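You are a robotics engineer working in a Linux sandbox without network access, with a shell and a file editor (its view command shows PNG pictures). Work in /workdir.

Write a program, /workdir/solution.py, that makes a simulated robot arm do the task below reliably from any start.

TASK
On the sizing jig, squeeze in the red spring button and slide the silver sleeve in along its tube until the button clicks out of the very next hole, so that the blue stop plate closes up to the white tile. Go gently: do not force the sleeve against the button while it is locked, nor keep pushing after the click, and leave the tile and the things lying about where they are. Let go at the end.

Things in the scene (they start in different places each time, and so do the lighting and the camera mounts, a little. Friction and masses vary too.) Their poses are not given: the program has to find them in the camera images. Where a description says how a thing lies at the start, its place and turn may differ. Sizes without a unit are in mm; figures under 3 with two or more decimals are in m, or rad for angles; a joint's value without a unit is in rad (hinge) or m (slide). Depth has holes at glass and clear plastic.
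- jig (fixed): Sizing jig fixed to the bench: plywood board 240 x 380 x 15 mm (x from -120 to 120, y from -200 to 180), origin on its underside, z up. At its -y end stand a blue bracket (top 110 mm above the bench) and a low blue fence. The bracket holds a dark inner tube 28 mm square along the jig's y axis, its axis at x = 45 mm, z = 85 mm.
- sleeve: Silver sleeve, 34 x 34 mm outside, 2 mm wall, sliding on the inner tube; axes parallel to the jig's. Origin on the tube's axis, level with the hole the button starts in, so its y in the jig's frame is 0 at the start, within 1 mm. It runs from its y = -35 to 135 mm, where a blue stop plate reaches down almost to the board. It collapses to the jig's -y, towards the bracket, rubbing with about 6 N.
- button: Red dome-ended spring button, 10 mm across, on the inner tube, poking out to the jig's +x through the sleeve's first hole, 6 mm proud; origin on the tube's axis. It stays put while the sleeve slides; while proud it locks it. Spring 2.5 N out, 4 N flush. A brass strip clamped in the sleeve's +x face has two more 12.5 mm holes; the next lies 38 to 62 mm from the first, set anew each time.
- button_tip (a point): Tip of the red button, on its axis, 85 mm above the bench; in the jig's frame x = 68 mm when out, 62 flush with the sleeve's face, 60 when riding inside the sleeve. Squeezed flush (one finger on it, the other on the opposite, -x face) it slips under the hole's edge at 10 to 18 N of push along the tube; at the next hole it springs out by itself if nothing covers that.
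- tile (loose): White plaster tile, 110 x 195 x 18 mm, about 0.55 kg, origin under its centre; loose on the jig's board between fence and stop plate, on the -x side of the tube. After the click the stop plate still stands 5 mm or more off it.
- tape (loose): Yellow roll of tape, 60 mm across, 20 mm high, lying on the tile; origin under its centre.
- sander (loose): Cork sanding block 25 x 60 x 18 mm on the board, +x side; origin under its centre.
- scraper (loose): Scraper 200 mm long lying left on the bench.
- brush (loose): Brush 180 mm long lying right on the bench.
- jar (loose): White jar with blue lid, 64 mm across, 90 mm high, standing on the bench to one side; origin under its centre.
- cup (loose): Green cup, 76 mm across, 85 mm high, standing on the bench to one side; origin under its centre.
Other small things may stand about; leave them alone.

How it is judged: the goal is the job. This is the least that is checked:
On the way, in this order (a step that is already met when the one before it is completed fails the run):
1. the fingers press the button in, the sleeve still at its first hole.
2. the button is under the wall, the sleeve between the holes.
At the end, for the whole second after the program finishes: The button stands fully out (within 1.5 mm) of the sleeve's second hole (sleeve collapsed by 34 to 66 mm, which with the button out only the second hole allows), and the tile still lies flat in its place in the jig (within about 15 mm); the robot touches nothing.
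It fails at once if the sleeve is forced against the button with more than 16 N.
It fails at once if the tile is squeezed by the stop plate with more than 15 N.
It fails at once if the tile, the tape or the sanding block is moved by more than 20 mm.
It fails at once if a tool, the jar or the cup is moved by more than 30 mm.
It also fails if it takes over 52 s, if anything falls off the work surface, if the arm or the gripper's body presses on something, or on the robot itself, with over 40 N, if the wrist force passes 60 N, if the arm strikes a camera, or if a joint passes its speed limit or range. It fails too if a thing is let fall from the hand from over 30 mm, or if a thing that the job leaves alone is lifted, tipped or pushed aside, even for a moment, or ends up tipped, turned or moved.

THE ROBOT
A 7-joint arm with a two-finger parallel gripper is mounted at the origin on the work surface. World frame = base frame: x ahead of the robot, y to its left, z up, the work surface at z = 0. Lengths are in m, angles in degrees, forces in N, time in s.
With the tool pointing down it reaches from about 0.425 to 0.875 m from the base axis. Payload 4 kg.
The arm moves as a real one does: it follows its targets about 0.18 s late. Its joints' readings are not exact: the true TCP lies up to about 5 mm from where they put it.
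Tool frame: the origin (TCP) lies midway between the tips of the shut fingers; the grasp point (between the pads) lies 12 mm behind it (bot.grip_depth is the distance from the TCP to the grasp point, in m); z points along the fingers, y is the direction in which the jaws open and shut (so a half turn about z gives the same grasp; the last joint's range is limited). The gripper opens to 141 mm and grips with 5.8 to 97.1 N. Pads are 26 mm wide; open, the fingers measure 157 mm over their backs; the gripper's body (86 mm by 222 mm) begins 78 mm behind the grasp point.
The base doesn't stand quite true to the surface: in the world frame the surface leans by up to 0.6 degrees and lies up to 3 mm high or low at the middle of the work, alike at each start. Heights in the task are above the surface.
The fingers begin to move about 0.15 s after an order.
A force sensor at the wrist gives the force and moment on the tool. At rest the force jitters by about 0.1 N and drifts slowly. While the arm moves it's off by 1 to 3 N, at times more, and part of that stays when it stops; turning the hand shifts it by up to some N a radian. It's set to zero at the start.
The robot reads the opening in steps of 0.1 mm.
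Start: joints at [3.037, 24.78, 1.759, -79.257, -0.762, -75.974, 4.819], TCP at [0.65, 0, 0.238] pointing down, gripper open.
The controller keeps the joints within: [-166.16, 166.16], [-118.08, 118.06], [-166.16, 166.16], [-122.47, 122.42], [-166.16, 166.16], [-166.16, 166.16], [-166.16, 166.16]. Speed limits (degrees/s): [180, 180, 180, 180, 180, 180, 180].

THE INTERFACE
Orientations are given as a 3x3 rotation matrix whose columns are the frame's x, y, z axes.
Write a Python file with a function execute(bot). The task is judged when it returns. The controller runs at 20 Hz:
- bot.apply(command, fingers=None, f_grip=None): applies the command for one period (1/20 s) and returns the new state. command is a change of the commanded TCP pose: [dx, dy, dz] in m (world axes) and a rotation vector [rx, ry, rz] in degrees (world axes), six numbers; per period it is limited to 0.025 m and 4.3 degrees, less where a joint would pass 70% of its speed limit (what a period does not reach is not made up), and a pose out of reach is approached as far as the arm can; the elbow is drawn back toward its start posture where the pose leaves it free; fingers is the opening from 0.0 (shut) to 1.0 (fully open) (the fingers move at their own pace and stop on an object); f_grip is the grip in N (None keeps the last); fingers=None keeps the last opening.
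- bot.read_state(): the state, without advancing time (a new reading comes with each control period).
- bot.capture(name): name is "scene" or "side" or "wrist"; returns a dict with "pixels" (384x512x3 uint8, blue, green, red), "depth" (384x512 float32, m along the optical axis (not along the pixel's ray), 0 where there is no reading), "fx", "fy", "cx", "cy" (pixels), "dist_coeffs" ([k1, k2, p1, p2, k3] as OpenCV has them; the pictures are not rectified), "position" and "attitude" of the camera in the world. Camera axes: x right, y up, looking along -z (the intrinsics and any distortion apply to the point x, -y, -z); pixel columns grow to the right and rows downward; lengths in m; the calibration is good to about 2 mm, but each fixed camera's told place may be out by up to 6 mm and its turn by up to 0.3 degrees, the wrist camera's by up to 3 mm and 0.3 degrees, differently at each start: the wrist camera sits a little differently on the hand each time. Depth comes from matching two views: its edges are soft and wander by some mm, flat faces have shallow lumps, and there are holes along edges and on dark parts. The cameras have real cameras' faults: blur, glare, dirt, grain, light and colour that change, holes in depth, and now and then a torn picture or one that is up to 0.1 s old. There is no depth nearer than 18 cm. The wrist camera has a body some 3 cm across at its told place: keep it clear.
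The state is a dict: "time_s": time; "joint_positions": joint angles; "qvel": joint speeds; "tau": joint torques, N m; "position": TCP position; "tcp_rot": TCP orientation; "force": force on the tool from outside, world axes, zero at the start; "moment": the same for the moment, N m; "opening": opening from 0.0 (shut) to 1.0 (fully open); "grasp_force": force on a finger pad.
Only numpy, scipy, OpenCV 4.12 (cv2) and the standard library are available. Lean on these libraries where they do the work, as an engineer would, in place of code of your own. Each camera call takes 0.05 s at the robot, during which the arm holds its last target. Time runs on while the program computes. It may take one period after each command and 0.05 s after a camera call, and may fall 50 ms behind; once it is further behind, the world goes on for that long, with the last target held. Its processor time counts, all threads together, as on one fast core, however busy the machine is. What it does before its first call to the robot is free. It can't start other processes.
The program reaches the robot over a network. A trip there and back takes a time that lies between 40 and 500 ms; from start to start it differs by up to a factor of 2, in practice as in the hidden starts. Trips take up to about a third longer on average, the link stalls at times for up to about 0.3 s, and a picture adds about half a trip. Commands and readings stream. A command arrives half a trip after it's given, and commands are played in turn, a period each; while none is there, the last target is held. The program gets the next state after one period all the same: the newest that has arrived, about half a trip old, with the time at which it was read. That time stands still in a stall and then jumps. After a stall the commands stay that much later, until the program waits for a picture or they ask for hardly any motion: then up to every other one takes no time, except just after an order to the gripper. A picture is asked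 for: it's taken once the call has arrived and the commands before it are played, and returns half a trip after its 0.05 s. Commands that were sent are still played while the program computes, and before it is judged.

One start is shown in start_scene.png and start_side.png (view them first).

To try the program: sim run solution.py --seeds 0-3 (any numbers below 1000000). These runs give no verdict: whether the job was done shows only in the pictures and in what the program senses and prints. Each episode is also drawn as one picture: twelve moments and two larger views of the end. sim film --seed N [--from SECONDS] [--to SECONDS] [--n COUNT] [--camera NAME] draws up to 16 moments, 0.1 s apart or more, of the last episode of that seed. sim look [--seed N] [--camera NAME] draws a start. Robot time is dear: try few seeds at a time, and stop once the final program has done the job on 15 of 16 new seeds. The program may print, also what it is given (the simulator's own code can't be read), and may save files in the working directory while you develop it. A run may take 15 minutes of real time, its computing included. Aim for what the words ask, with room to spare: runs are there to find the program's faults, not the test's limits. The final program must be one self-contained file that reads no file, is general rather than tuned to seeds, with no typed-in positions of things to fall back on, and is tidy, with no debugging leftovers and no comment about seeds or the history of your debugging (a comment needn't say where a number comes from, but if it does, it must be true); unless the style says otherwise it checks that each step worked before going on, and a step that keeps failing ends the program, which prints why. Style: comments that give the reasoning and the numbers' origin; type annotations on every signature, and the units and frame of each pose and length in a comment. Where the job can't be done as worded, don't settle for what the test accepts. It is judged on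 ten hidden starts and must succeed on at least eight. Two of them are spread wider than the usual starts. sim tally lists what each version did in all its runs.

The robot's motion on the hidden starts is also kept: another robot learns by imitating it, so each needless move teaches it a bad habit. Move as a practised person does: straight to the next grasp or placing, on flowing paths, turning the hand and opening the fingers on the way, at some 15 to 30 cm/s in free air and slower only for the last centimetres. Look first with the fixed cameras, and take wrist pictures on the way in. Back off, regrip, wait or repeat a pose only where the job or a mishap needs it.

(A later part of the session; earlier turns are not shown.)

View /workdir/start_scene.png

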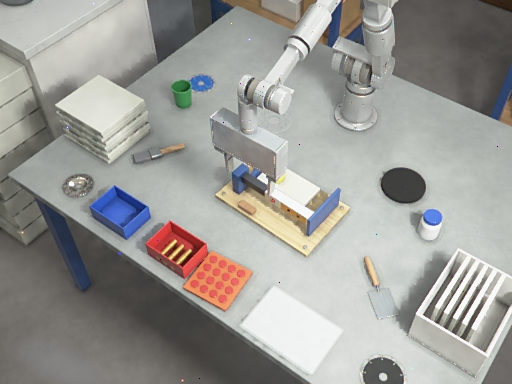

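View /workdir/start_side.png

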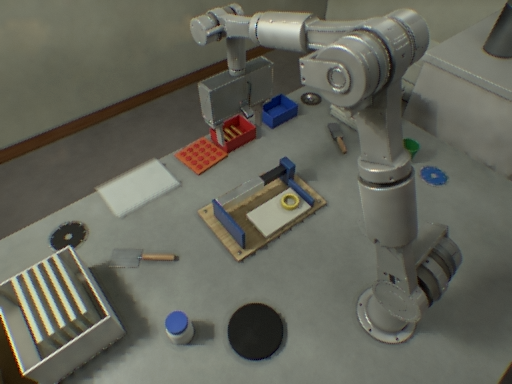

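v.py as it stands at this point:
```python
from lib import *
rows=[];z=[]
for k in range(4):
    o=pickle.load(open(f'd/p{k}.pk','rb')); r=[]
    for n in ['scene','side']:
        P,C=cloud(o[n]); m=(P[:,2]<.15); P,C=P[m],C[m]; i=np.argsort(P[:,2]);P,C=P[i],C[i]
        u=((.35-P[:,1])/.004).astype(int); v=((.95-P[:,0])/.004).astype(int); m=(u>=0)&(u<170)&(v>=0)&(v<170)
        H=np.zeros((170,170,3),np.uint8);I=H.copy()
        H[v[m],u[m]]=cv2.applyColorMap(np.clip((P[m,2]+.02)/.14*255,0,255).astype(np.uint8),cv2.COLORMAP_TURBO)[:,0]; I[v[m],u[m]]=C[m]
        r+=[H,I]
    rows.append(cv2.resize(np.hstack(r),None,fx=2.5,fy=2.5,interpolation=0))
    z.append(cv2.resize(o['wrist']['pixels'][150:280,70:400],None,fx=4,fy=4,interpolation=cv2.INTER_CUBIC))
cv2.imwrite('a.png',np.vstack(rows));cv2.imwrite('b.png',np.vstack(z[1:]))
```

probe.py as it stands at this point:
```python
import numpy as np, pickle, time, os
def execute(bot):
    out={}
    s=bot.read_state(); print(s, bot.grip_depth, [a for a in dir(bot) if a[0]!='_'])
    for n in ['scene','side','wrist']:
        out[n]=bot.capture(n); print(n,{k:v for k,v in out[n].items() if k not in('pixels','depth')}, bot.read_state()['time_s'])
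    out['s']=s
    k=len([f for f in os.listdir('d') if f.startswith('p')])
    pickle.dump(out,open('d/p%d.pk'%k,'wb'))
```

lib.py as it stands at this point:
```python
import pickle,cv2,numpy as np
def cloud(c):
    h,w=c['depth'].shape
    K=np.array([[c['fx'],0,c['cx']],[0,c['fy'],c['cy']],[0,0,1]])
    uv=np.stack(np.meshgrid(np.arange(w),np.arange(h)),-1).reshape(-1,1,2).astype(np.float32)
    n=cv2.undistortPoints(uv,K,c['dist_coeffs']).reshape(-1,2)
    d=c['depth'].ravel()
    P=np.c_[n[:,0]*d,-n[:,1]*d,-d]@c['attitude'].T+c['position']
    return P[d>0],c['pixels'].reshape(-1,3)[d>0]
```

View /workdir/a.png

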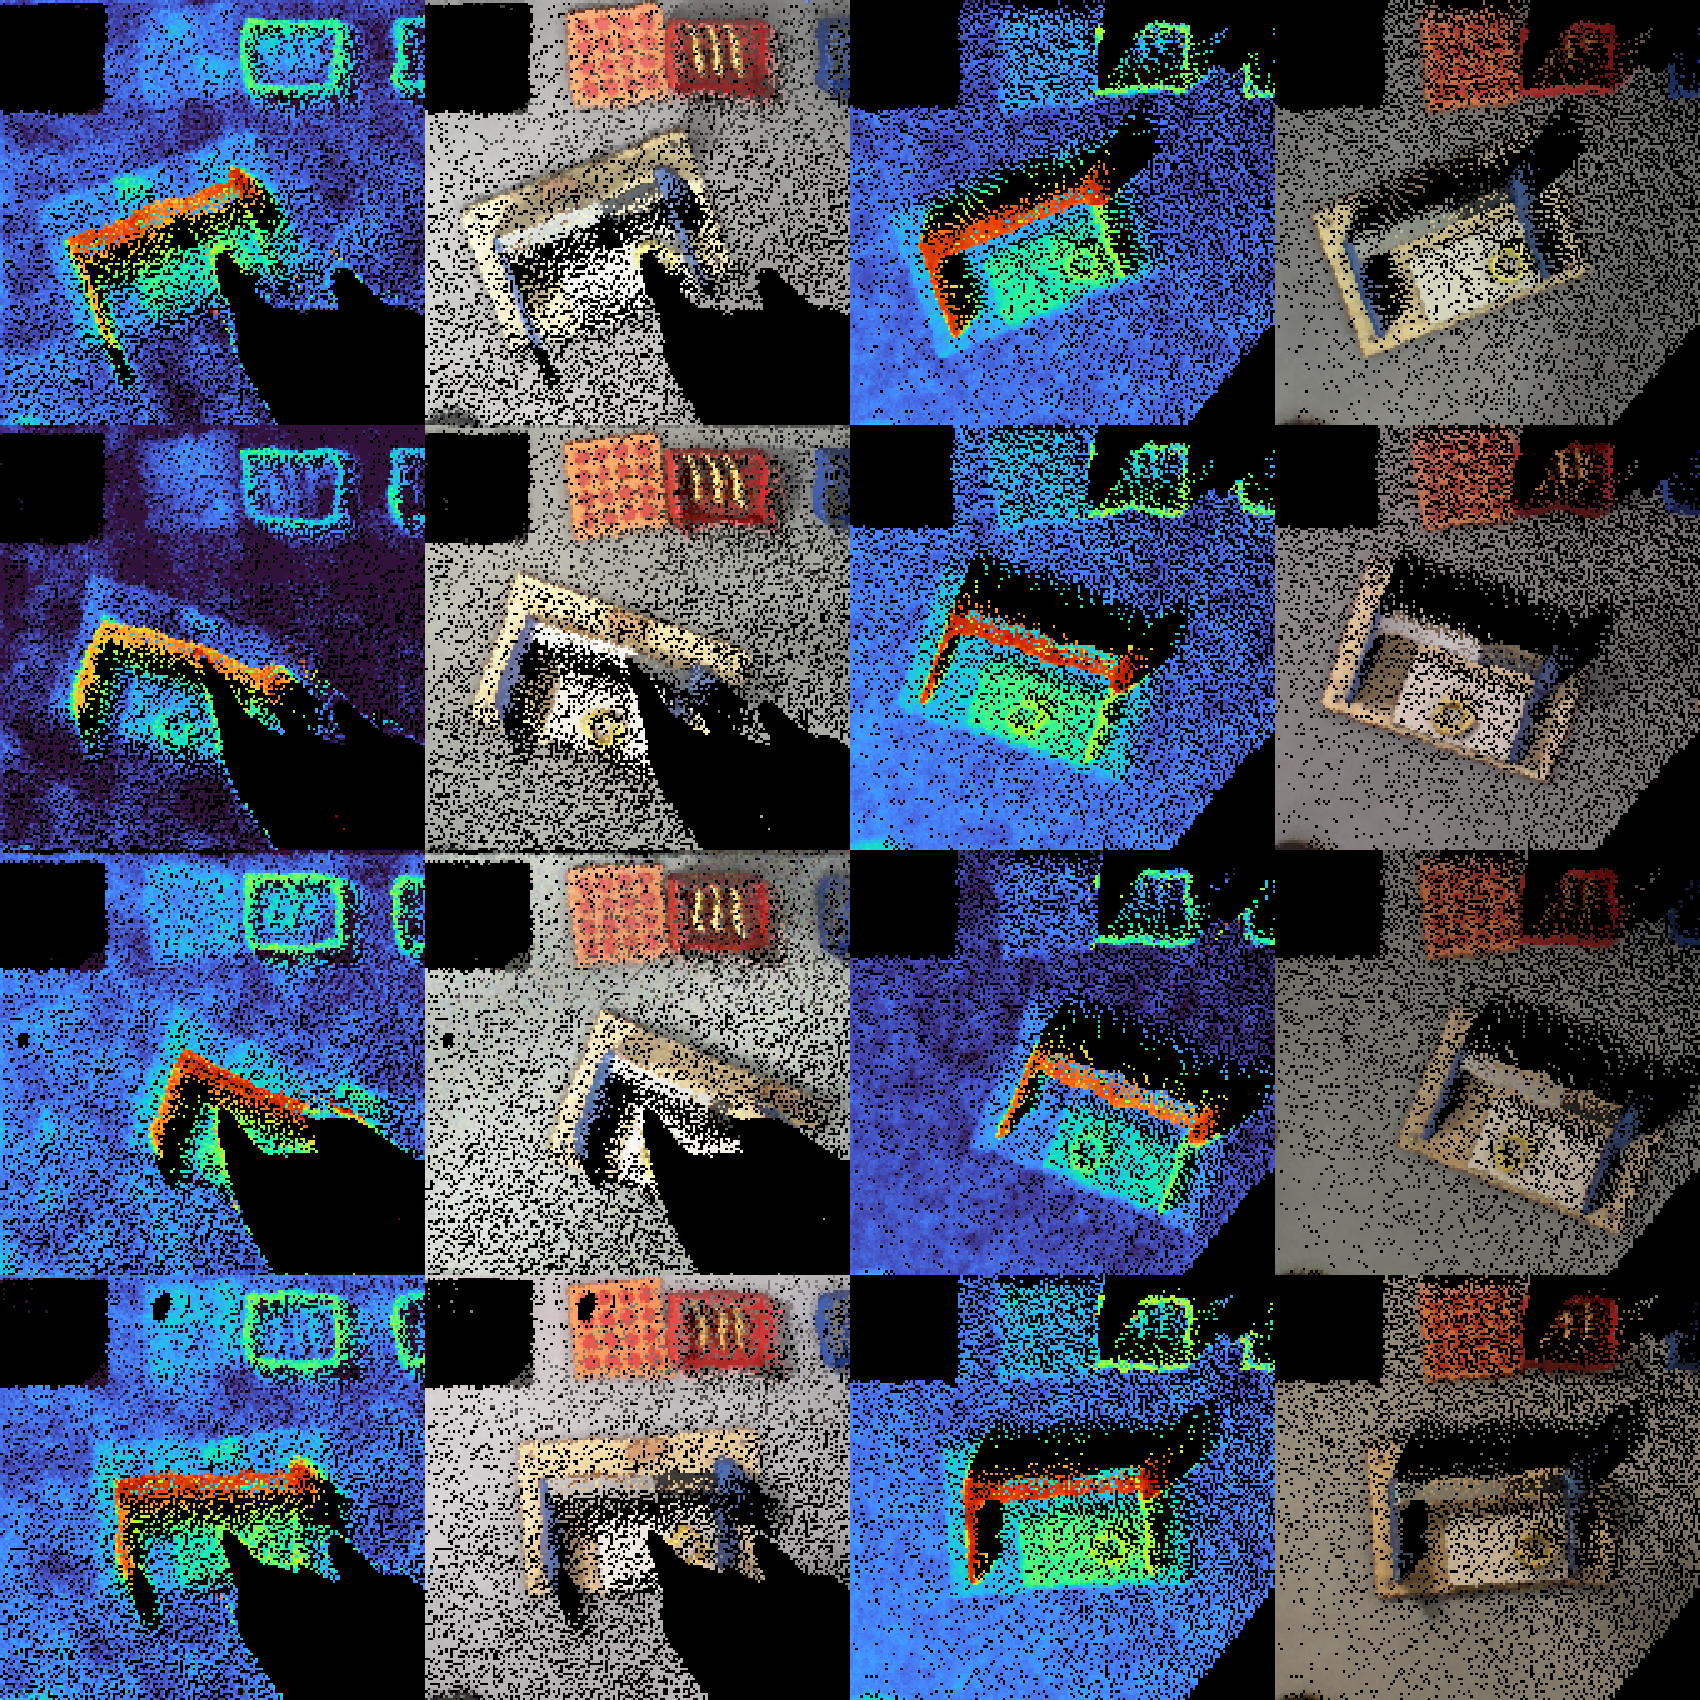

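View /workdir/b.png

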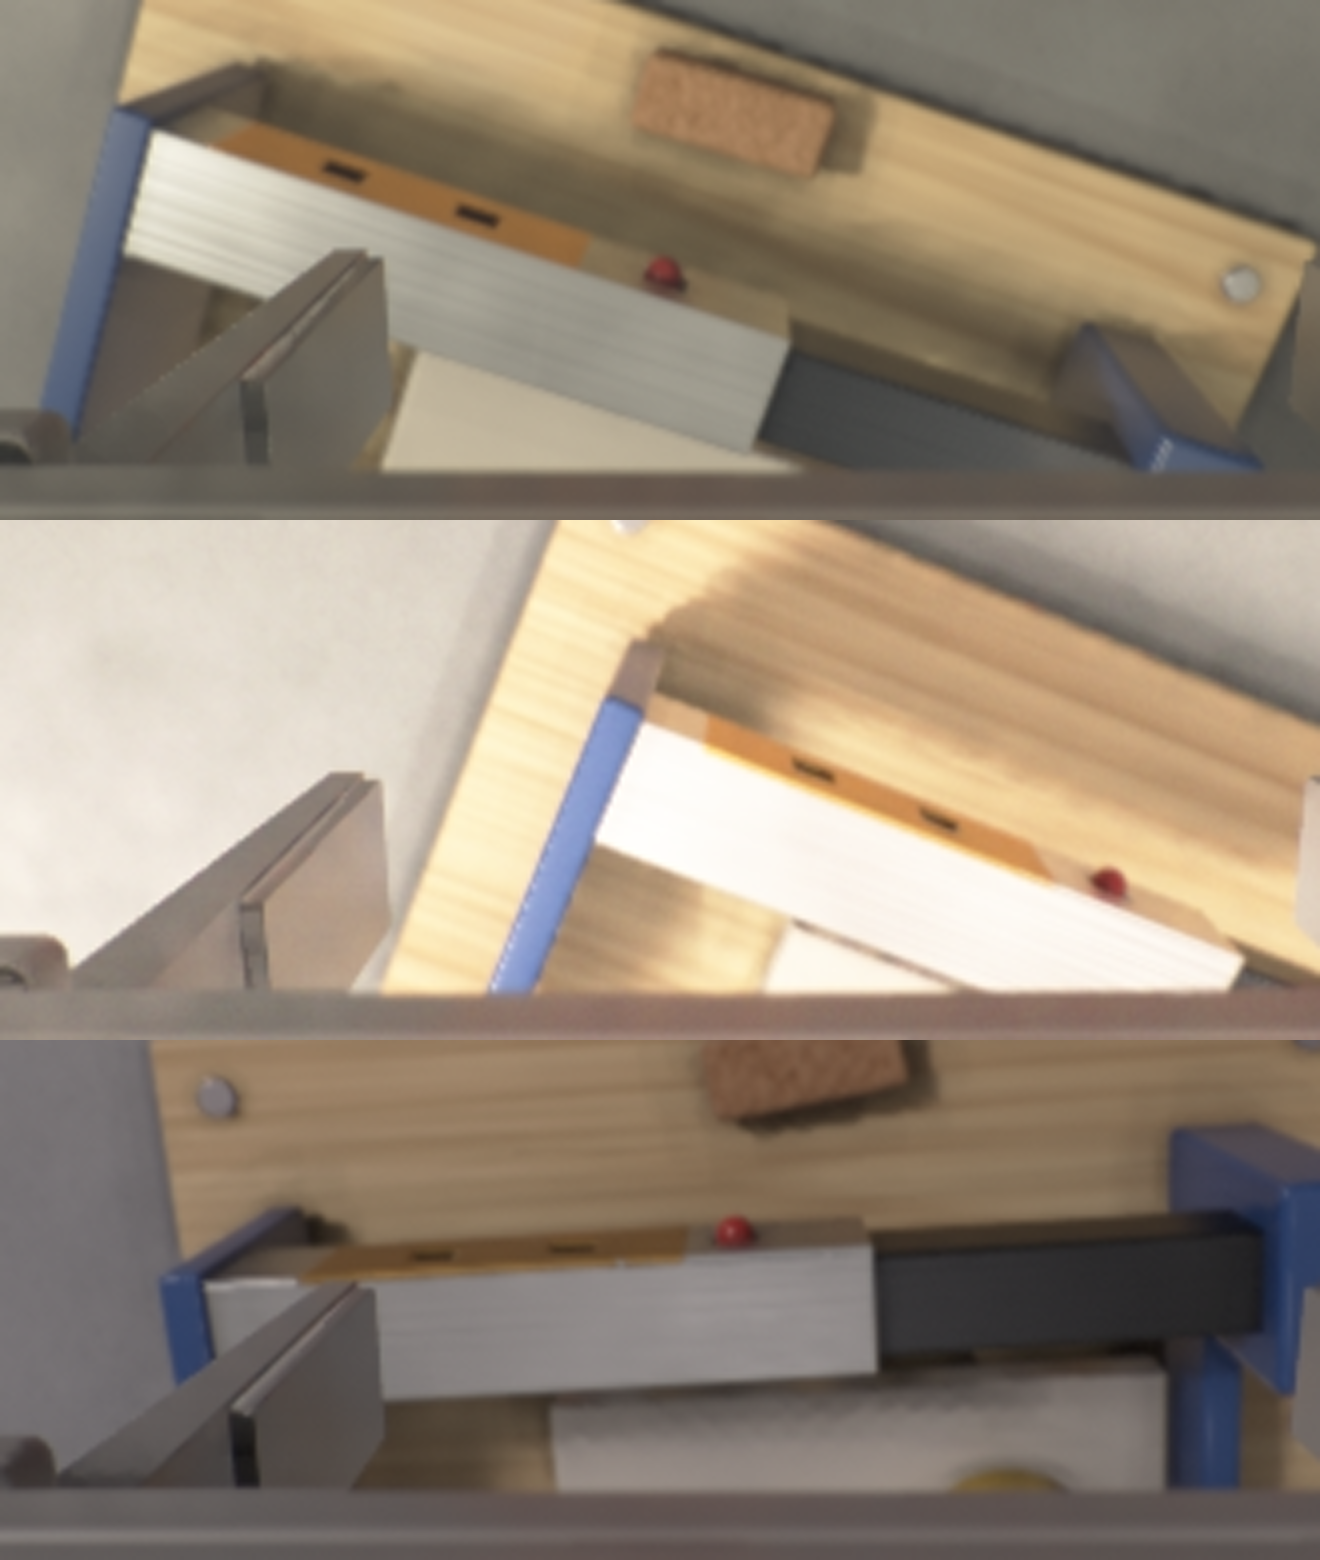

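```bash
cd /workdir; cat > base.py <<'E'
from __future__ import annotations
from typing import Any, Callable
import cv2
import numpy as np
from scipy.spatial.transform import Rotation
cv2.setNumThreads(1)
DT=0.05
def intrinsics(c): return np.array([[c['fx'],0,c['cx']],[0,c['fy'],c['cy']],[0,0,1.]])
def cloud(c,step=1):
    v,u=np.nonzero(c['depth'][::step,::step]>0); v*=step;u*=step
    n=cv2.undistortPoints(np.c_[u,v].astype(np.float32)[:,None],intrinsics(c),np.asarray(c['dist_coeffs']))[:,0]
    d=c['depth'][v,u]
    return np.c_[n[:,0]*d,-n[:,1]*d,-d]@np.asarray(c['attitude']).T+c['position']
def rz(a): return Rotation.from_euler('z',a).as_matrix()
def coarse(shots):
    cell=.005; lo=np.array([.2,-.55]); n=(170,220)
    tot=np.zeros(n,np.float32); hi=np.zeros(n,np.float32)
    for c in shots:
        P=cloud(c); ij=((P[:,:2]-lo)/cell).astype(int)
        ok=(ij>=0).all(1)&(ij<n).all(1); P,ij=P[ok],ij[ok]
        P[:,2]-=np.median(P[np.abs(P[:,2])<.03,2])
        for g,m in((tot,P[:,2]<.05),(hi,(P[:,2]>.075)&(P[:,2]<.125))):
            g[ij[m,0],ij[m,1]]=1
    ev=np.where(hi>0,1,-tot).astype(np.float32)
    r=np.arange(-42,43)*cell; X,Y=np.meshgrid(r,r,indexing='ij'); best=[]
    for a in np.radians(np.arange(-180,180,4)):
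        x=np.cos(a)*X+np.sin(a)*Y; y=-np.sin(a)*X+np.cos(a)*Y
        pos=((abs(x)<.017)&(y>-.17)&(y<.145))|((abs(y-.14)<.008)&(x>-.14)&(x<.02))
        neg=(x>-.165)&(x<.075)&(y>-.2)&(y<.18)&~pos
        k=(pos/pos.sum()-.5*neg/neg.sum()).astype(np.float32)
        s=cv2.filter2D(ev,-1,k,borderType=cv2.BORDER_CONSTANT)
        i=np.unravel_index(s.argmax(),n); best.append((s[i],a,lo+(np.array(i)+.5)*cell))
    return max(best,key=lambda b:b[0]),best
E
cat > v.py <<'E'
from base import *
import pickle,time
for k in range(4):
    o=pickle.load(open(f'd/p{k}.pk','rb'))
    for ns in (['side'],['scene'],['side','scene']):
        t=time.time();(s,a,p),b=coarse([o[n] for n in ns]); print(k,ns,round(s,2),np.degrees(a).round(),p,round(time.time()-t,2), max(x[0] for x in b if abs(x[1]-a)>.5))
E
python3 v.py
```

```text
0 ['side'] 1.13 20.0 [0.5975 0.0975] 0.9 0.92968017
0 ['scene'] 0.99 20.0 [0.6025 0.0975] 0.85 0.8391781
0 ['side', 'scene'] 1.36 20.0 [0.5975 0.0975] 0.91 1.0915494
1 ['side'] 0.83 -20.0 [0.5925 0.0525] 0.83 0.65556735
1 ['scene'] 0.98 -16.0 [0.5825 0.0575] 0.85 0.8055949
1 ['side', 'scene'] 1.2 -20.0 [0.5875 0.0525] 0.86 0.9742942
2 ['side'] 0.9 -20.0 [ 0.5625 -0.0725] 0.88 0.734565
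2 ['scene'] 0.71 -24.0 [ 0.5525 -0.0725] 0.9 0.6668499
2 ['side', 'scene'] 1.16 -20.0 [ 0.5625 -0.0725] 1.0 0.9236271
3 ['side'] 0.82 4.0 [0.6125 0.0225] 0.91 0.6584426
3 ['scene'] 0.97 4.0 [0.6125 0.0175] 0.83 0.8131099
3 ['side', 'scene'] 1.28 4.0 [0.6125 0.0175] 0.9 1.0449768
```

```bash
cd /workdir; sed -i 's/cell=.005; lo=np.array(\[.2,-.55\]); n=(170,220)/cell=.007; lo=np.array([.25,-.45]); n=(100,128)/; s/np.arange(-42,43)/np.arange(-32,33)/; s/np.arange(-180,180,4)/np.arange(-60,61,3)/' base.py; python3 v.py
cat >> base.py <<'E'
DOWN=np.array([[0,1,0],[1,0,0],[0,0,-1.]])
class Arm:
    def __init__(s,bot):
        s.bot=bot; s.s=bot.read_state(); s.p=np.array(s.s['position']); s.R=Rotation.from_matrix(s.s['tcp_rot']); s.log=[]
    def step(s,p,R=None,fingers=None,grip=None):
        R=s.R if R is None else R
        s.s=s.bot.apply(np.r_[p-s.p,(R*s.R.inv()).as_rotvec(degrees=True)],fingers,grip); s.p=np.array(p); s.R=R
        s.log.append(dict(s.s,cmd=s.p.copy())); return s.s
    def glide(s,p,R,T,via=None,fingers=None):
        p0,R0=s.p,s.R; via=(p0+p)/2 if via is None else via; rv=(R*R0.inv()).as_rotvec(); n=int(np.ceil(T/DT))
        for i in range(1,n+1):
            u=.5-.5*np.cos(np.pi*i/n)
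            s.step((1-u)**2*p0+2*u*(1-u)*via+u*u*p,Rotation.from_rotvec(u*rv)*R0,fingers if i==1 else None)
def look(bot):
    arm=Arm(bot)
    shots=[bot.capture('side'),bot.capture('scene')]
    (sc,a,xy),_=coarse(shots); J=rz(a); o=np.r_[xy,.085]
    R=Rotation.from_matrix(J)*Rotation.from_euler('y',18,degrees=True)*Rotation.from_matrix(DOWN)
    p=o+J@[.035,0,.085]
    T=np.degrees((R*arm.R.inv()).magnitude())*1.57/80
    arm.glide(p,R,T,fingers=.08/.141)
    print('coarse',sc,np.degrees(a),o,T,arm.s['time_s'])
    return arm,o,J,shots
E
cat base.py - > probe.py <<'E'
import pickle,os
def execute(bot):
    arm,o,J,shots=look(bot)
    w=[]
    for i in range(3):
        w.append(bot.capture('wrist')); s=bot.read_state(); print(s['time_s'],w[-1]['position'],s['position']-arm.p,s['force'],s['opening'])
    print(s['joint_positions'],(Rotation.from_matrix(s['tcp_rot'])*arm.R.inv()).as_rotvec(degrees=True))
    k=len([f for f in os.listdir('d') if f.startswith('w')])
    pickle.dump(dict(w=w,o=o,J=J,log=arm.log,s=s,shots=shots),open('d/w%d.pk'%k,'wb'))
E
sim run probe.py --seeds 4-9
cat > v.py <<'E'
from lib import *
rows=[]
for k in range(6):
    o=pickle.load(open(f'd/w{k}.pk','rb'))
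    w=o['w'][0]; d=w['depth']
    dv=cv2.applyColorMap(np.clip((d-0.18)/0.22*255,0,255).astype(np.uint8),cv2.COLORMAP_TURBO); dv[d==0]=0
    rows.append(np.hstack([w['pixels'][:280,100:420],dv[:280,100:420],o['w'][1]['pixels'][:280,100:420]]))
cv2.imwrite('a.png',np.hstack([np.vstack(rows[:3]),np.vstack(rows[3:])]))
E
python3 v.py
```

View /workdir/a.png

```text
0 ['side'] 1.29 21.0 [0.5965 0.0995] 0.37 0.32875025
0 ['scene'] 1.18 21.0 [0.6035 0.0995] 0.37 0.42046896
0 ['side', 'scene'] 1.38 21.0 [0.5965 0.0995] 0.41 0.22041298
1 ['side'] 1.13 -18.0 [0.5965 0.0505] 0.34 0.31883192
1 ['scene'] 1.16 -18.0 [0.5825 0.0505] 0.37 0.46869743
1 ['side', 'scene'] 1.32 -18.0 [0.5895 0.0505] 0.37 0.242387
2 ['side'] 1.13 -24.0 [ 0.5615 -0.0755] 0.26 0.28647602
2 ['scene'] 0.83 -24.0 [ 0.5545 -0.0685] 0.26 0.3064005
2 ['side', 'scene'] 1.3 -18.0 [ 0.5615 -0.0685] 0.28 0.26751
3 ['side'] 1.12 3.0 [0.6105 0.0155] 0.26 0.37156016
3 ['scene'] 1.21 0.0 [0.6175 0.0155] 0.26 0.40589353
3 ['side', 'scene'] 1.37 0.0 [0.6175 0.0155] 0.31 0.2705957
seed 4: ran (5.73 s, 0.33 s of it while the program computed)
  peaks (forces smoothed over 0.04 s; joint_speed as a share of its limit): {'wrist_N': 1.79, 'joint_speed': 0.46}
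  printed:
    coarse 1.335254 -18.0 [ 0.6035 -0.0825  0.085 ] 1.4439328034604118 2.675
    3.2333 [ 0.70143152 -0.05333501  0.36960787] [-0.00054215 -0.00926865  0.00506593] [ 0.97984771 -0.43841587 -0.88446304] 0.5676345004269855
    3.7833 [ 0.7012997  -0.05202021  0.36815759] [ 0.00152248 -0.00370979  0.00547175] [ 0.75218654 -0.48457714 -0.67181871] 0.5676345004269855
    4.275 [ 0.70200878 -0.04619546  0.36829156] [ 0.00197953 -0.0023426   0.00546929] [ 0.90172751 -0.56370107 -1.02756494] 0.5676345004269855
    [-15.34679434  37.25083859  15.71913748 -69.02543802  -3.95735777
     -91.79143448 -72.84666405] [ 0.37914023 -0.37313061 -0.06960766]
seed 5: ran (5.28 s, 0.46 s of it while the program computed)
  peaks (forces smoothed over 0.04 s; joint_speed as a share of its limit): {'wrist_N': 1.22, 'joint_speed': 0.41}
  printed:
    coarse 1.3583494 -9.0 [ 0.5825 -0.0265  0.085 ] 1.6151296972189517 2.7917
    3.1583 [0.67485988 0.01437068 0.36951638] [ 1.08200600e-06 -1.04431695e-02  5.52610419e-03] [ 0.00778628 -1.70609536 -0.23692615] 0.5676345004269855
    3.4583 [0.67330533 0.01633539 0.36815335] [ 0.0010708  -0.00620249  0.00548592] [-0.62800187 -1.30136152 -0.64271706] 0.5676345004269855
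    3.85 [0.67343776 0.02350711 0.36818775] [ 0.00190237 -0.00028897  0.00553997] [-0.13188366 -1.32176751 -0.63998864] 0.5676345004269855
    [-10.0740994   34.32659176  16.19191464 -74.19450749  -4.46635307
     -89.82364745 -75.71895786] [ 0.44106705 -0.33091046  0.11561461]
seed 6: ran (5.17 s, 0.37 s of it while the program computed)
  peaks (forces smoothed over 0.04 s; joint_speed as a share of its limit): {'wrist_N': 1.07, 'joint_speed': 0.39}
  printed:
    coarse 1.3490653 -6.000000000000001 [0.5475 0.0785 0.085 ] 1.672475215596463 2.6333
    3.1167 [0.64021956 0.12356678 0.37180658] [ 0.00288515 -0.00781811  0.00701489] [-1.08779281 -0.37956327 -0.17456201] 0.5676345004269855
    3.4167 [0.63614994 0.12795655 0.36877056] [ 0.00162206 -0.00595414  0.00575349] [-1.12741772 -0.68459919 -0.16288429] 0.5676345004269855
    3.7667 [0.63589698 0.12913526 0.36829939] [ 0.00145204 -0.00537421  0.00554127] [-1.10242181 -0.88186647 -0.17900564] 0.5676345004269855
    [ -2.29345536  30.55991628  16.7044205  -80.32375184  -2.18454292
     -86.87982695 -69.8465497 ] [ 0.31201627 -0.30031579 -0.34035776]
seed 7: ran (5.56 s, 0.37 s of it while the program computed)
  peaks (forces smoothed over 0.04 s; joint_speed as a share of its limit): {'wrist_N': 1.37, 'joint_speed': 0.35}
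  printed:
    coarse 1.3433945 -14.999999999999998 [0.6035 0.1555 0.085 ] 1.5009254671688539 2.6583
    3.2083 [0.7009226  0.18140401 0.37199451] [ 0.00173738 -0.00990777  0.00705921] [-0.09845574 -0.51685716 -0.62471931] 0.5676345004269855
    3.6 [0.69956333 0.19088054 0.36862675] [ 0.00140099 -0.005841    0.00565037] [-0.69234541 -0.12815694 -0.5689832 ] 0.5676345004269855
    4.1417 [0.69951315 0.19196501 0.36818633] [ 0.00132112 -0.00536162  0.00547458] [-0.55834743 -0.30728201 -0.54426284] 0.5676345004269855
    [  1.10811106  36.75011588  19.19218501 -69.6493903   -1.38063603
     -89.96649056 -56.37451802] [ 0.26430662 -0.32745781 -0.33024019]
seed 8: ran (6.23 s, 0.26 s of it while the program computed)
  peaks (forces smoothed over 0.04 s; joint_speed as a share of its limit): {'wrist_N': 2.57, 'joint_speed': 0.32}
  printed:
    coarse 1.3693749 12.000000000000002 [0.6315 0.1905 0.085 ] 2.0177446284544818 3.2
    3.875 [0.69966466 0.2577739  0.36932373] [ 0.00103825 -0.00670576  0.00589089] [ 1.82695025 -0.04179304 -1.11777394] 0.5676345004269855
    4.3167 [0.69819178 0.26504174 0.36830324] [ 0.0013328  -0.00554688  0.00551798] [ 1.36500855  0.10833716 -0.80407121] 0.5676345004269855
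    4.7667 [0.6981576  0.26540018 0.36815309] [ 0.00130854 -0.005368    0.00546403] [ 1.36413886  0.19338342 -0.87994525] 0.5676345004269855
    [  7.74089791  42.88423549  22.42589648 -59.65428321 -10.23470253
     -97.08133266 -74.58305595] [ 0.37830317 -0.17744172 -0.32996773]
seed 9: ran (5.43 s, 0.25 s of it while the program computed)
  peaks (forces smoothed over 0.04 s; joint_speed as a share of its limit): {'wrist_N': 1.06, 'joint_speed': 0.42}
  printed:
    coarse 1.323645 14.999999999999998 [ 0.5405 -0.0755  0.085 ] 2.0753930750988423 2.975
    3.3333 [ 6.06744182e-01 -2.15639820e-04  3.71838878e-01] [ 0.00276489 -0.00816221  0.00773858] [-0.36855441 -0.18992085 -0.30196678] 0.5676345004269855
    3.7 [0.60320754 0.00214872 0.3689016 ] [ 0.0019728  -0.00330583  0.00558955] [-0.74822759 -0.34021739 -0.68807812] 0.5676345004269855
    4.0417 [0.60295705 0.00574562 0.36818153] [ 0.00152723 -0.00418967  0.00548791] [-0.62175385  0.20579314 -0.88856423] 0.5676345004269855
    [ -9.49502856  29.57275621  14.76603304 -82.89956168 -10.0534953
     -86.13133543 -98.06275937] [ 0.38164324 -0.16669134 -0.20624872]
seed 4 drawn, picture: /workdir/pics/film_10_4.png
seed 5 drawn, picture: /workdir/pics/film_10_5.png
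seed 6 drawn, picture: /workdir/pics/film_10_6.png
seed 7 drawn, picture: /workdir/pics/film_10_7.png
seed 8 drawn, picture: /workdir/pics/film_10_8.png
seed 9 drawn, picture: /workdir/pics/film_10_9.png
6 run
```

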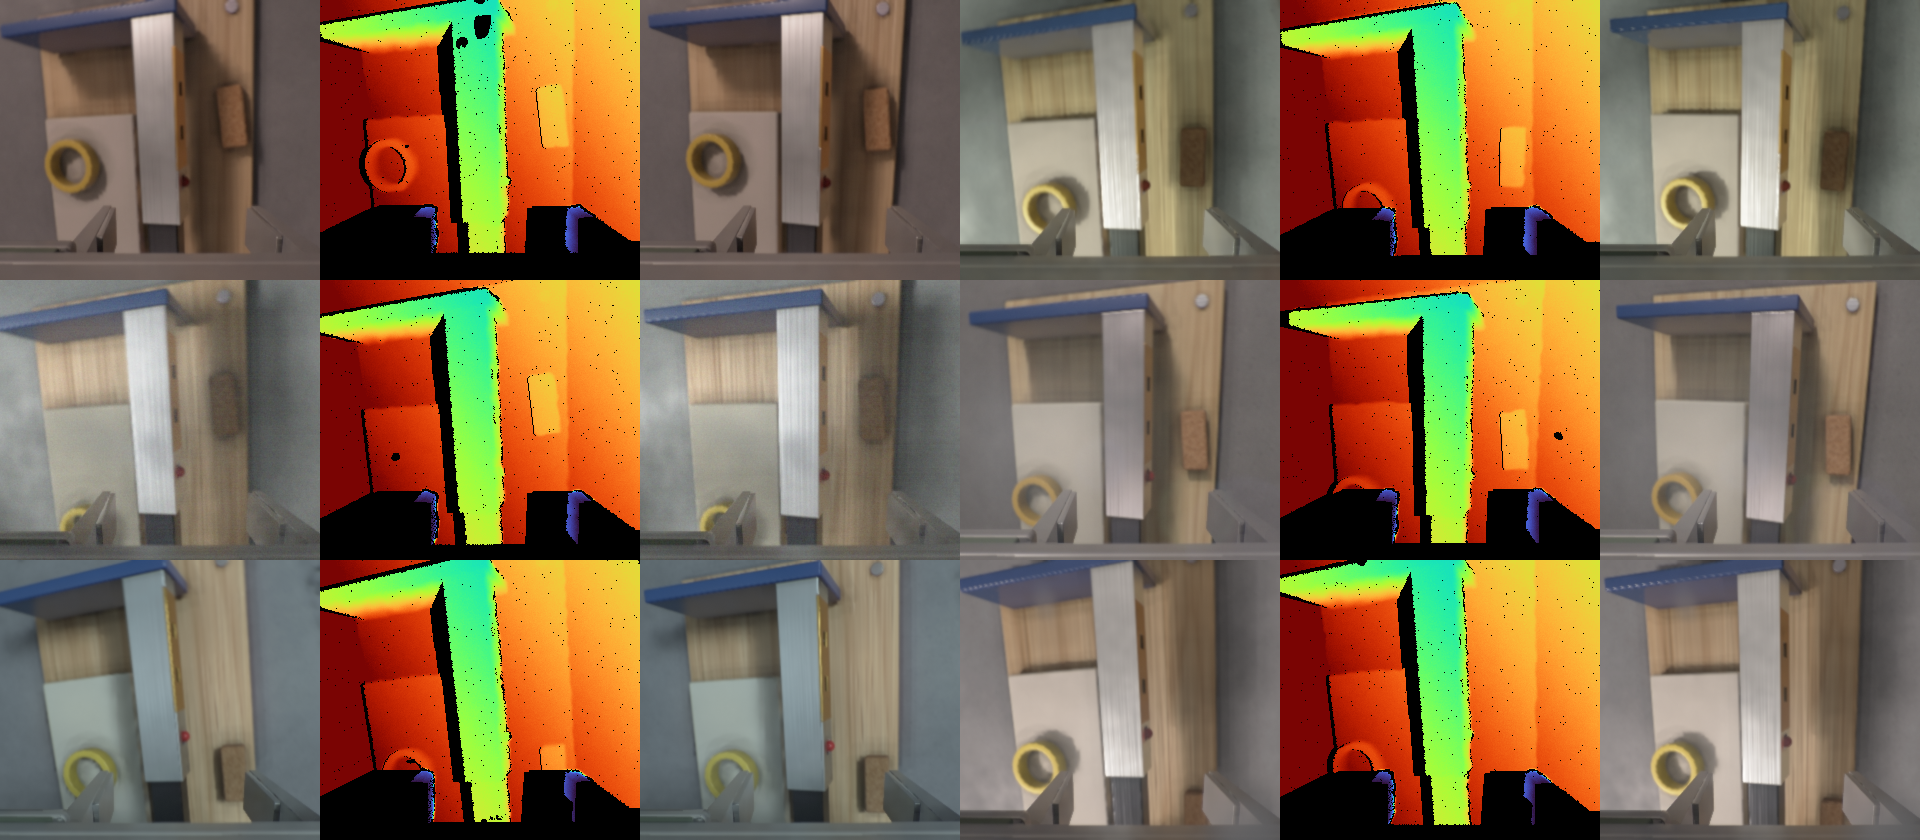

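```bash
cd /workdir; cat base.py - > probe.py <<'E'
import pickle,os
def execute(bot):
    a0=Arm(bot)
    for i in range(15): a0.step(a0.p)
    print(a0.s['position'])
    arm,o,J,shots=look(bot)
    for i in range(50): arm.step(arm.p)
    arm.glide(o+[0,0,.05],Rotation.from_matrix(J@DOWN),.8)
    for i in range(30): arm.step(arm.p)
    for i in range(20): arm.step(arm.p-J[:,1]*.001)
    for i in range(40): arm.step(arm.p-J[:,1]*.0001)
    for i in range(20): arm.step(arm.p)
    np.set_printoptions(precision=2,suppress=True,linewidth=200)
    for l in arm.log[::3]: print('%.2f'%l['time_s'],(l['cmd']-o)@J*1e3,(l['position']-o)@J*1e3,l['force']@J,l['joint_positions'])
E
sim run probe.py --seeds 5
```

```text
seed 5: ran (13.41 s, 0.2 s of it while the program computed)
  peaks (forces smoothed over 0.04 s; joint_speed as a share of its limit): {'wrist_N': 1.37, 'joint_speed': 0.4}
  printed:
    [0.64866333 0.00523777 0.23295208]
    coarse 1.3711779 -12.000000000000002 [ 0.5825 -0.0265  0.085 ] 1.5581756255706583 3.0833
    1.54 [ 58.06  44.69 147.8 ] [ 58.1   44.81 147.91] [ 0.02 -0.71 -0.57] [  3.22  25.06   1.96 -79.54  -0.57 -75.83   4.91]
    1.67 [ 57.24  43.1  145.56] [ 58.1   44.8  147.89] [-0.14 -0.62 -0.72] [  3.22  25.06   1.96 -79.54  -0.57 -75.83   4.91]
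    1.80 [ 55.49  39.72 140.81] [ 58.1   44.79 147.91] [-0.1  -0.43 -0.58] [  3.21  25.06   1.96 -79.54  -0.57 -75.83   4.84]
    1.98 [ 52.98  34.85 133.96] [ 58.14  39.94 147.94] [-0.04 -0.61 -0.21] [  2.62  25.06   2.16 -79.51  -0.57 -76.06   2.9 ]
    2.14 [ 49.91  28.9  125.61] [ 57.29  36.69 147.43] [-0.68 -0.2   0.17] [  1.26  25.09   3.14 -79.4   -0.17 -76.57  -2.08]
    2.27 [ 46.56  22.4  116.48] [ 55.68  33.27 143.46] [-0.38 -0.66 -0.18] [ -0.36  25.48   4.38 -79.22   0.27 -77.34  -8.34]
    2.42 [ 43.2   15.9  107.34] [ 53.09  27.91 136.24] [-0.5  -2.03 -0.41] [ -2.69  26.34   6.28 -78.78   0.68 -78.74 -17.89]
    2.60 [40.14  9.96 98.99] [ 50.77  19.4  128.38] [ 0.53 -0.79  0.5 ] [ -5.23  27.45   8.29 -78.16   0.8  -80.45 -28.16]
    2.73 [37.62  5.08 92.14] [ 48.31  14.77 121.77] [-0.07 -0.35 -0.17] [ -6.95  28.52   9.94 -77.52   0.66 -82.05 -36.25]
    2.90 [35.88  1.71 87.4 ] [ 44.83   8.04 112.08] [ 0.77 -0.95 -0.64] [ -8.89  30.18  12.18 -76.56  -0.22 -84.39 -48.05]
    3.03 [35.06  0.11 85.15] [ 42.29   2.12 104.8 ] [ 1.17 -1.27 -0.64] [-10.07  31.48  13.69 -75.85  -1.2  -86.15 -56.47]
    3.17 [35.  0. 85.] [40.05 -2.97 98.64] [ 0.53 -1.58 -0.09] [-10.8   32.58  14.77 -75.28  -2.19 -87.58 -63.54]
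    3.34 [35.  0. 85.] [38.01 -8.83 93.  ] [-0.22 -1.39 -0.37] [-11.2   33.59  15.38 -74.78  -3.15 -88.84 -70.04]
    3.47 [35.  0. 85.] [ 37.29 -10.02  91.04] [-0.45 -1.31 -0.94] [-11.18  33.97  15.45 -74.55  -3.42 -89.29 -72.45]
    3.63 [35.  0. 85.] [37.52 -7.8  90.7 ] [-0.09 -0.93 -0.72] [-10.78  34.19  15.27 -74.26  -3.46 -89.53 -73.54]
    3.80 [35.  0. 85.] [37.31 -4.33 90.64] [ 0.33 -1.42 -0.59] [-10.08  34.31  14.72 -74.06  -3.26 -89.6  -73.91]
    3.95 [35.  0. 85.] [36.98 -0.28 90.58] [-0.02 -1.13 -0.31] [ -9.62  34.38  14.44 -73.93  -3.   -89.63 -74.12]
    4.11 [35.  0. 85.] [37.25 -2.1  90.51] [-0.05 -1.08 -0.28] [ -9.39  34.44  13.83 -73.82  -2.76 -89.63 -74.31]
    4.25 [35.  0. 85.] [37.56 -4.72 90.5 ] [ 0.22 -0.85 -0.31] [ -9.27  34.49  13.28 -73.72  -2.56 -89.63 -74.48]
    4.39 [35.  0. 85.] [37.55 -5.99 90.52] [ 0.18 -1.05 -0.25] [ -9.1   34.53  12.82 -73.64  -2.36 -89.66 -74.64]
    4.50 [35.  0. 85.] [37.58 -6.06 90.52] [ 0.22 -1.03 -0.43] [ -8.91  34.56  12.5  -73.58  -2.22 -89.65 -74.75]
    4.70 [35.  0. 85.] [37.44 -4.96 90.53] [ 0.21 -1.19 -0.27] [ -8.48  34.62  11.97 -73.47  -1.98 -89.65 -74.95]
    4.84 [35.  0. 85.] [37.3  -3.89 90.53] [-0.04 -0.96 -0.41] [ -8.17  34.66  11.62 -73.4   -1.83 -89.65 -75.09]
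    4.98 [35.  0. 85.] [37.14 -2.79 90.51] [ 0.03 -0.6  -0.39] [ -7.89  34.69  11.31 -73.34  -1.66 -89.65 -75.21]
    5.15 [35.  0. 85.] [37.25 -4.19 90.56] [ 0.24 -0.72 -0.19] [ -7.76  34.74  10.92 -73.26  -1.52 -89.68 -75.35]
    5.28 [35.  0. 85.] [37.32 -4.63 90.55] [ 0.29 -1.   -0.39] [ -7.64  34.77  10.65 -73.21  -1.39 -89.68 -75.45]
    5.45 [35.  0. 85.] [37.38 -4.85 90.53] [ 0.33 -1.   -0.54] [ -7.47  34.8   10.33 -73.14  -1.25 -89.68 -75.58]
    5.60 [35.  0. 85.] [37.42 -4.89 90.53] [ 0.35 -1.01 -0.53] [ -7.31  34.84  10.07 -73.09  -1.12 -89.68 -75.68]
    5.75 [32.05  0.   82.05] [37.43 -4.89 90.51] [ 0.36 -0.95 -0.5 ] [ -7.16  34.87   9.81 -73.04  -1.01 -89.68 -75.78]
    5.90 [24.2  0.  74.2] [37.47 -4.82 90.53] [ 0.36 -1.09 -0.5 ] [ -7.01  34.9    9.58 -72.99  -0.9  -89.68 -75.87]
    6.05 [14.09  0.   64.09] [37.79 -4.92 89.41] [ 1.99 -1.08  0.13] [ -6.82  34.86   9.26 -73.16  -0.8  -89.32 -75.98]
    6.20 [ 5.13 -0.   55.13] [34.35 -6.97 83.7 ] [ 0.42 -1.31 -0.32] [ -6.52  33.4    8.5  -76.02  -0.65 -86.05 -76.12]
    6.36 [ 0.34  0.   50.34] [26.74 -9.   75.88] [ 0.95 -0.65 -0.77] [ -5.57  30.1    7.11 -81.88  -0.59 -79.33 -76.2 ]
    6.51 [ 0.  0. 50.] [16.82 -6.04 66.95] [ 0.96 -1.65 -1.01] [ -3.94  26.48   5.66 -88.44  -0.57 -71.64 -76.1 ]
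    6.64 [ 0.  0. 50.] [ 8.66 -2.27 60.12] [-0.23  0.57 -0.32] [ -2.43  23.85   4.56 -93.36  -0.61 -65.75 -75.78]
    6.81 [ 0.  0. 50.] [ 2.14 -3.78 55.8 ] [-1.61 -1.09 -0.78] [ -1.46  22.22   3.63 -96.51  -0.78 -62.14 -75.53]
    6.96 [ 0.  0. 50.] [ 2.27 -4.36 55.13] [-0.17 -0.97 -0.73] [ -1.1   21.82   3.21 -97.26  -0.83 -60.99 -75.49]
    7.10 [ 0.  0. 50.] [ 2.41 -4.92 55.28] [-0.19 -1.09 -0.64] [ -0.89  21.71   2.94 -97.43  -0.83 -60.69 -75.49]
    7.25 [ 0.  0. 50.] [ 2.57 -5.44 55.51] [-0.09 -1.38 -0.29] [ -0.7   21.68   2.69 -97.46  -0.83 -60.6  -75.58]
    7.41 [ 0.  0. 50.] [ 2.32 -5.2  55.55] [-0.17 -1.24 -0.59] [ -0.51  21.68   2.45 -97.46  -0.68 -60.57 -75.68]
    7.56 [ 0.  0. 50.] [ 1.98 -5.11 55.6 ] [-0.07 -1.08 -0.56] [ -0.34  21.68   2.24 -97.46  -0.56 -60.56 -75.77]
    7.70 [ 0.  0. 50.] [ 1.7  -5.1  55.66] [-0.12 -1.2  -0.69] [ -0.2   21.68   2.04 -97.46  -0.47 -60.56 -75.85]
    7.85 [ 0.  0. 50.] [ 1.38 -5.11 55.72] [-0.15 -1.15 -0.8 ] [ -0.05  21.68   1.85 -97.46  -0.38 -60.56 -75.92]
    8.00 [-0. -2. 50.] [ 1.2  -5.14 55.84] [-0.18 -1.01 -0.91] [  0.09  21.68   1.66 -97.44  -0.3  -60.56 -75.99]
    8.10 [-0. -5. 50.] [ 1.72 -4.99 56.37] [-0.14 -0.94 -0.6 ] [  0.18  21.68   1.55 -97.38  -0.25 -60.56 -76.04]
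    8.28 [-0. -8. 50.] [ 2.21 -4.98 56.18] [-0.24 -0.67 -0.66] [  0.32  21.77   1.35 -97.28  -0.16 -60.56 -76.13]
    8.45 [ -0. -11.  50.] [ 2.23 -6.79 55.75] [ 0.01 -0.86 -0.59] [  0.33  21.83   1.12 -97.26  -0.07 -60.56 -76.43]
    8.61 [ -0. -14.  50.] [ 2.21 -9.16 55.65] [-0.04 -0.56 -0.39] [  0.25  21.85   0.91 -97.26   0.03 -60.56 -76.78]
    8.73 [ -0. -17.  50.] [  2.56 -11.87  55.73] [ 0.33 -0.92 -0.66] [  0.12  21.85   0.74 -97.26   0.1  -60.53 -77.08]
    8.90 [ -0. -20.  50.] [  2.84 -15.54  55.8 ] [-0.   -0.98 -0.36] [ -0.08  21.85   0.53 -97.26   0.19 -60.51 -77.48]
    9.06 [ -0.  -20.3  50. ] [  3.07 -18.85  55.86] [-0.27 -0.98 -0.48] [ -0.26  21.85   0.34 -97.26   0.28 -60.5  -77.86]
    9.21 [ -0.  -20.6  50. ] [  3.29 -21.88  55.94] [-0.22 -0.86 -0.46] [ -0.43  21.85   0.17 -97.26   0.35 -60.49 -78.22]
    9.28 [ -0.  -20.9  50. ] [  3.36 -23.32  55.98] [-0.28 -1.15 -0.45] [ -0.51  21.85   0.09 -97.26   0.38 -60.48 -78.38]
    9.50 [ -0.  -21.2  50. ] [  3.37 -25.04  56.03] [-0.14 -1.22 -0.54] [ -0.56  21.85  -0.08 -97.26   0.46 -60.48 -78.6 ]
    9.65 [ -0.  -21.5  50. ] [  2.98 -25.66  55.86] [ 0.06 -1.06 -0.2 ] [ -0.54  21.85  -0.17 -97.29   0.51 -60.48 -78.68]
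    9.81 [ -0.  -21.8  50. ] [  2.72 -26.46  55.78] [-0.23 -0.95 -0.28] [ -0.53  21.85  -0.27 -97.31   0.54 -60.48 -78.75]
    9.96 [ -0.  -22.1  50. ] [  2.57 -26.5   55.79] [-0.09 -0.86 -0.49] [ -0.47  21.85  -0.35 -97.32   0.58 -60.48 -78.81]
    10.11 [ -0.  -22.4  50. ] [  2.47 -26.54  55.82] [ 0.06 -0.82 -0.49] [ -0.42  21.85  -0.42 -97.32   0.61 -60.48 -78.87]
    10.25 [ -0.  -22.7  50. ] [  2.36 -26.72  55.72] [ 0.03 -1.12 -0.66] [ -0.38  21.87  -0.5  -97.32   0.64 -60.48 -78.92]
    10.35 [ -0. -23.  50.] [  2.26 -26.88  55.5 ] [-0.23 -0.84 -0.51] [ -0.35  21.89  -0.55 -97.32   0.66 -60.48 -78.96]
    10.55 [ -0.  -23.3  50. ] [  2.15 -27.26  55.35] [-0.11 -0.86 -0.5 ] [ -0.32  21.91  -0.64 -97.32   0.7  -60.48 -79.03]
    10.68 [ -0.  -23.6  50. ] [  2.07 -27.55  55.29] [-0.2  -0.87 -0.64] [ -0.3   21.92  -0.69 -97.32   0.73 -60.48 -79.08]
    10.85 [ -0.  -23.9  50. ] [  2.01 -27.92  55.25] [-0.   -0.87 -0.43] [ -0.29  21.92  -0.76 -97.32   0.76 -60.48 -79.14]
    11.00 [ -0. -24.  50.] [  1.98 -28.23  55.23] [-0.05 -0.93 -0.49] [ -0.27  21.93  -0.82 -97.32   0.78 -60.48 -79.19]
    11.16 [ -0. -24.  50.] [  1.89 -28.59  55.18] [ 0.05 -0.82 -0.57] [ -0.26  21.94  -0.88 -97.32   0.81 -60.48 -79.25]
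    11.30 [ -0. -24.  50.] [  1.82 -28.85  55.13] [-0.15 -0.88 -0.39] [ -0.24  21.94  -0.94 -97.32   0.84 -60.48 -79.29]
    11.46 [ -0. -24.  50.] [  1.74 -28.93  55.07] [-0.08 -0.94 -0.59] [ -0.21  21.95  -0.99 -97.32   0.86 -60.48 -79.32]
    11.60 [ -0. -24.  50.] [  1.68 -28.96  55.02] [-0.23 -0.88 -0.52] [ -0.18  21.96  -1.02 -97.32   0.87 -60.48 -79.33]
    11.76 [ -0. -24.  50.] [  1.88 -28.92  55.16] [-0.2  -1.04 -0.61] [ -0.15  21.97  -1.06 -97.29   0.89 -60.48 -79.35]
    11.88 [ -0. -24.  50.] [  2.17 -28.9   55.37] [-0.17 -1.07 -0.39] [ -0.13  21.97  -1.09 -97.25   0.9  -60.48 -79.36]
seed 5 drawn, picture: /workdir/pics/film_11_5.png
1 run
```

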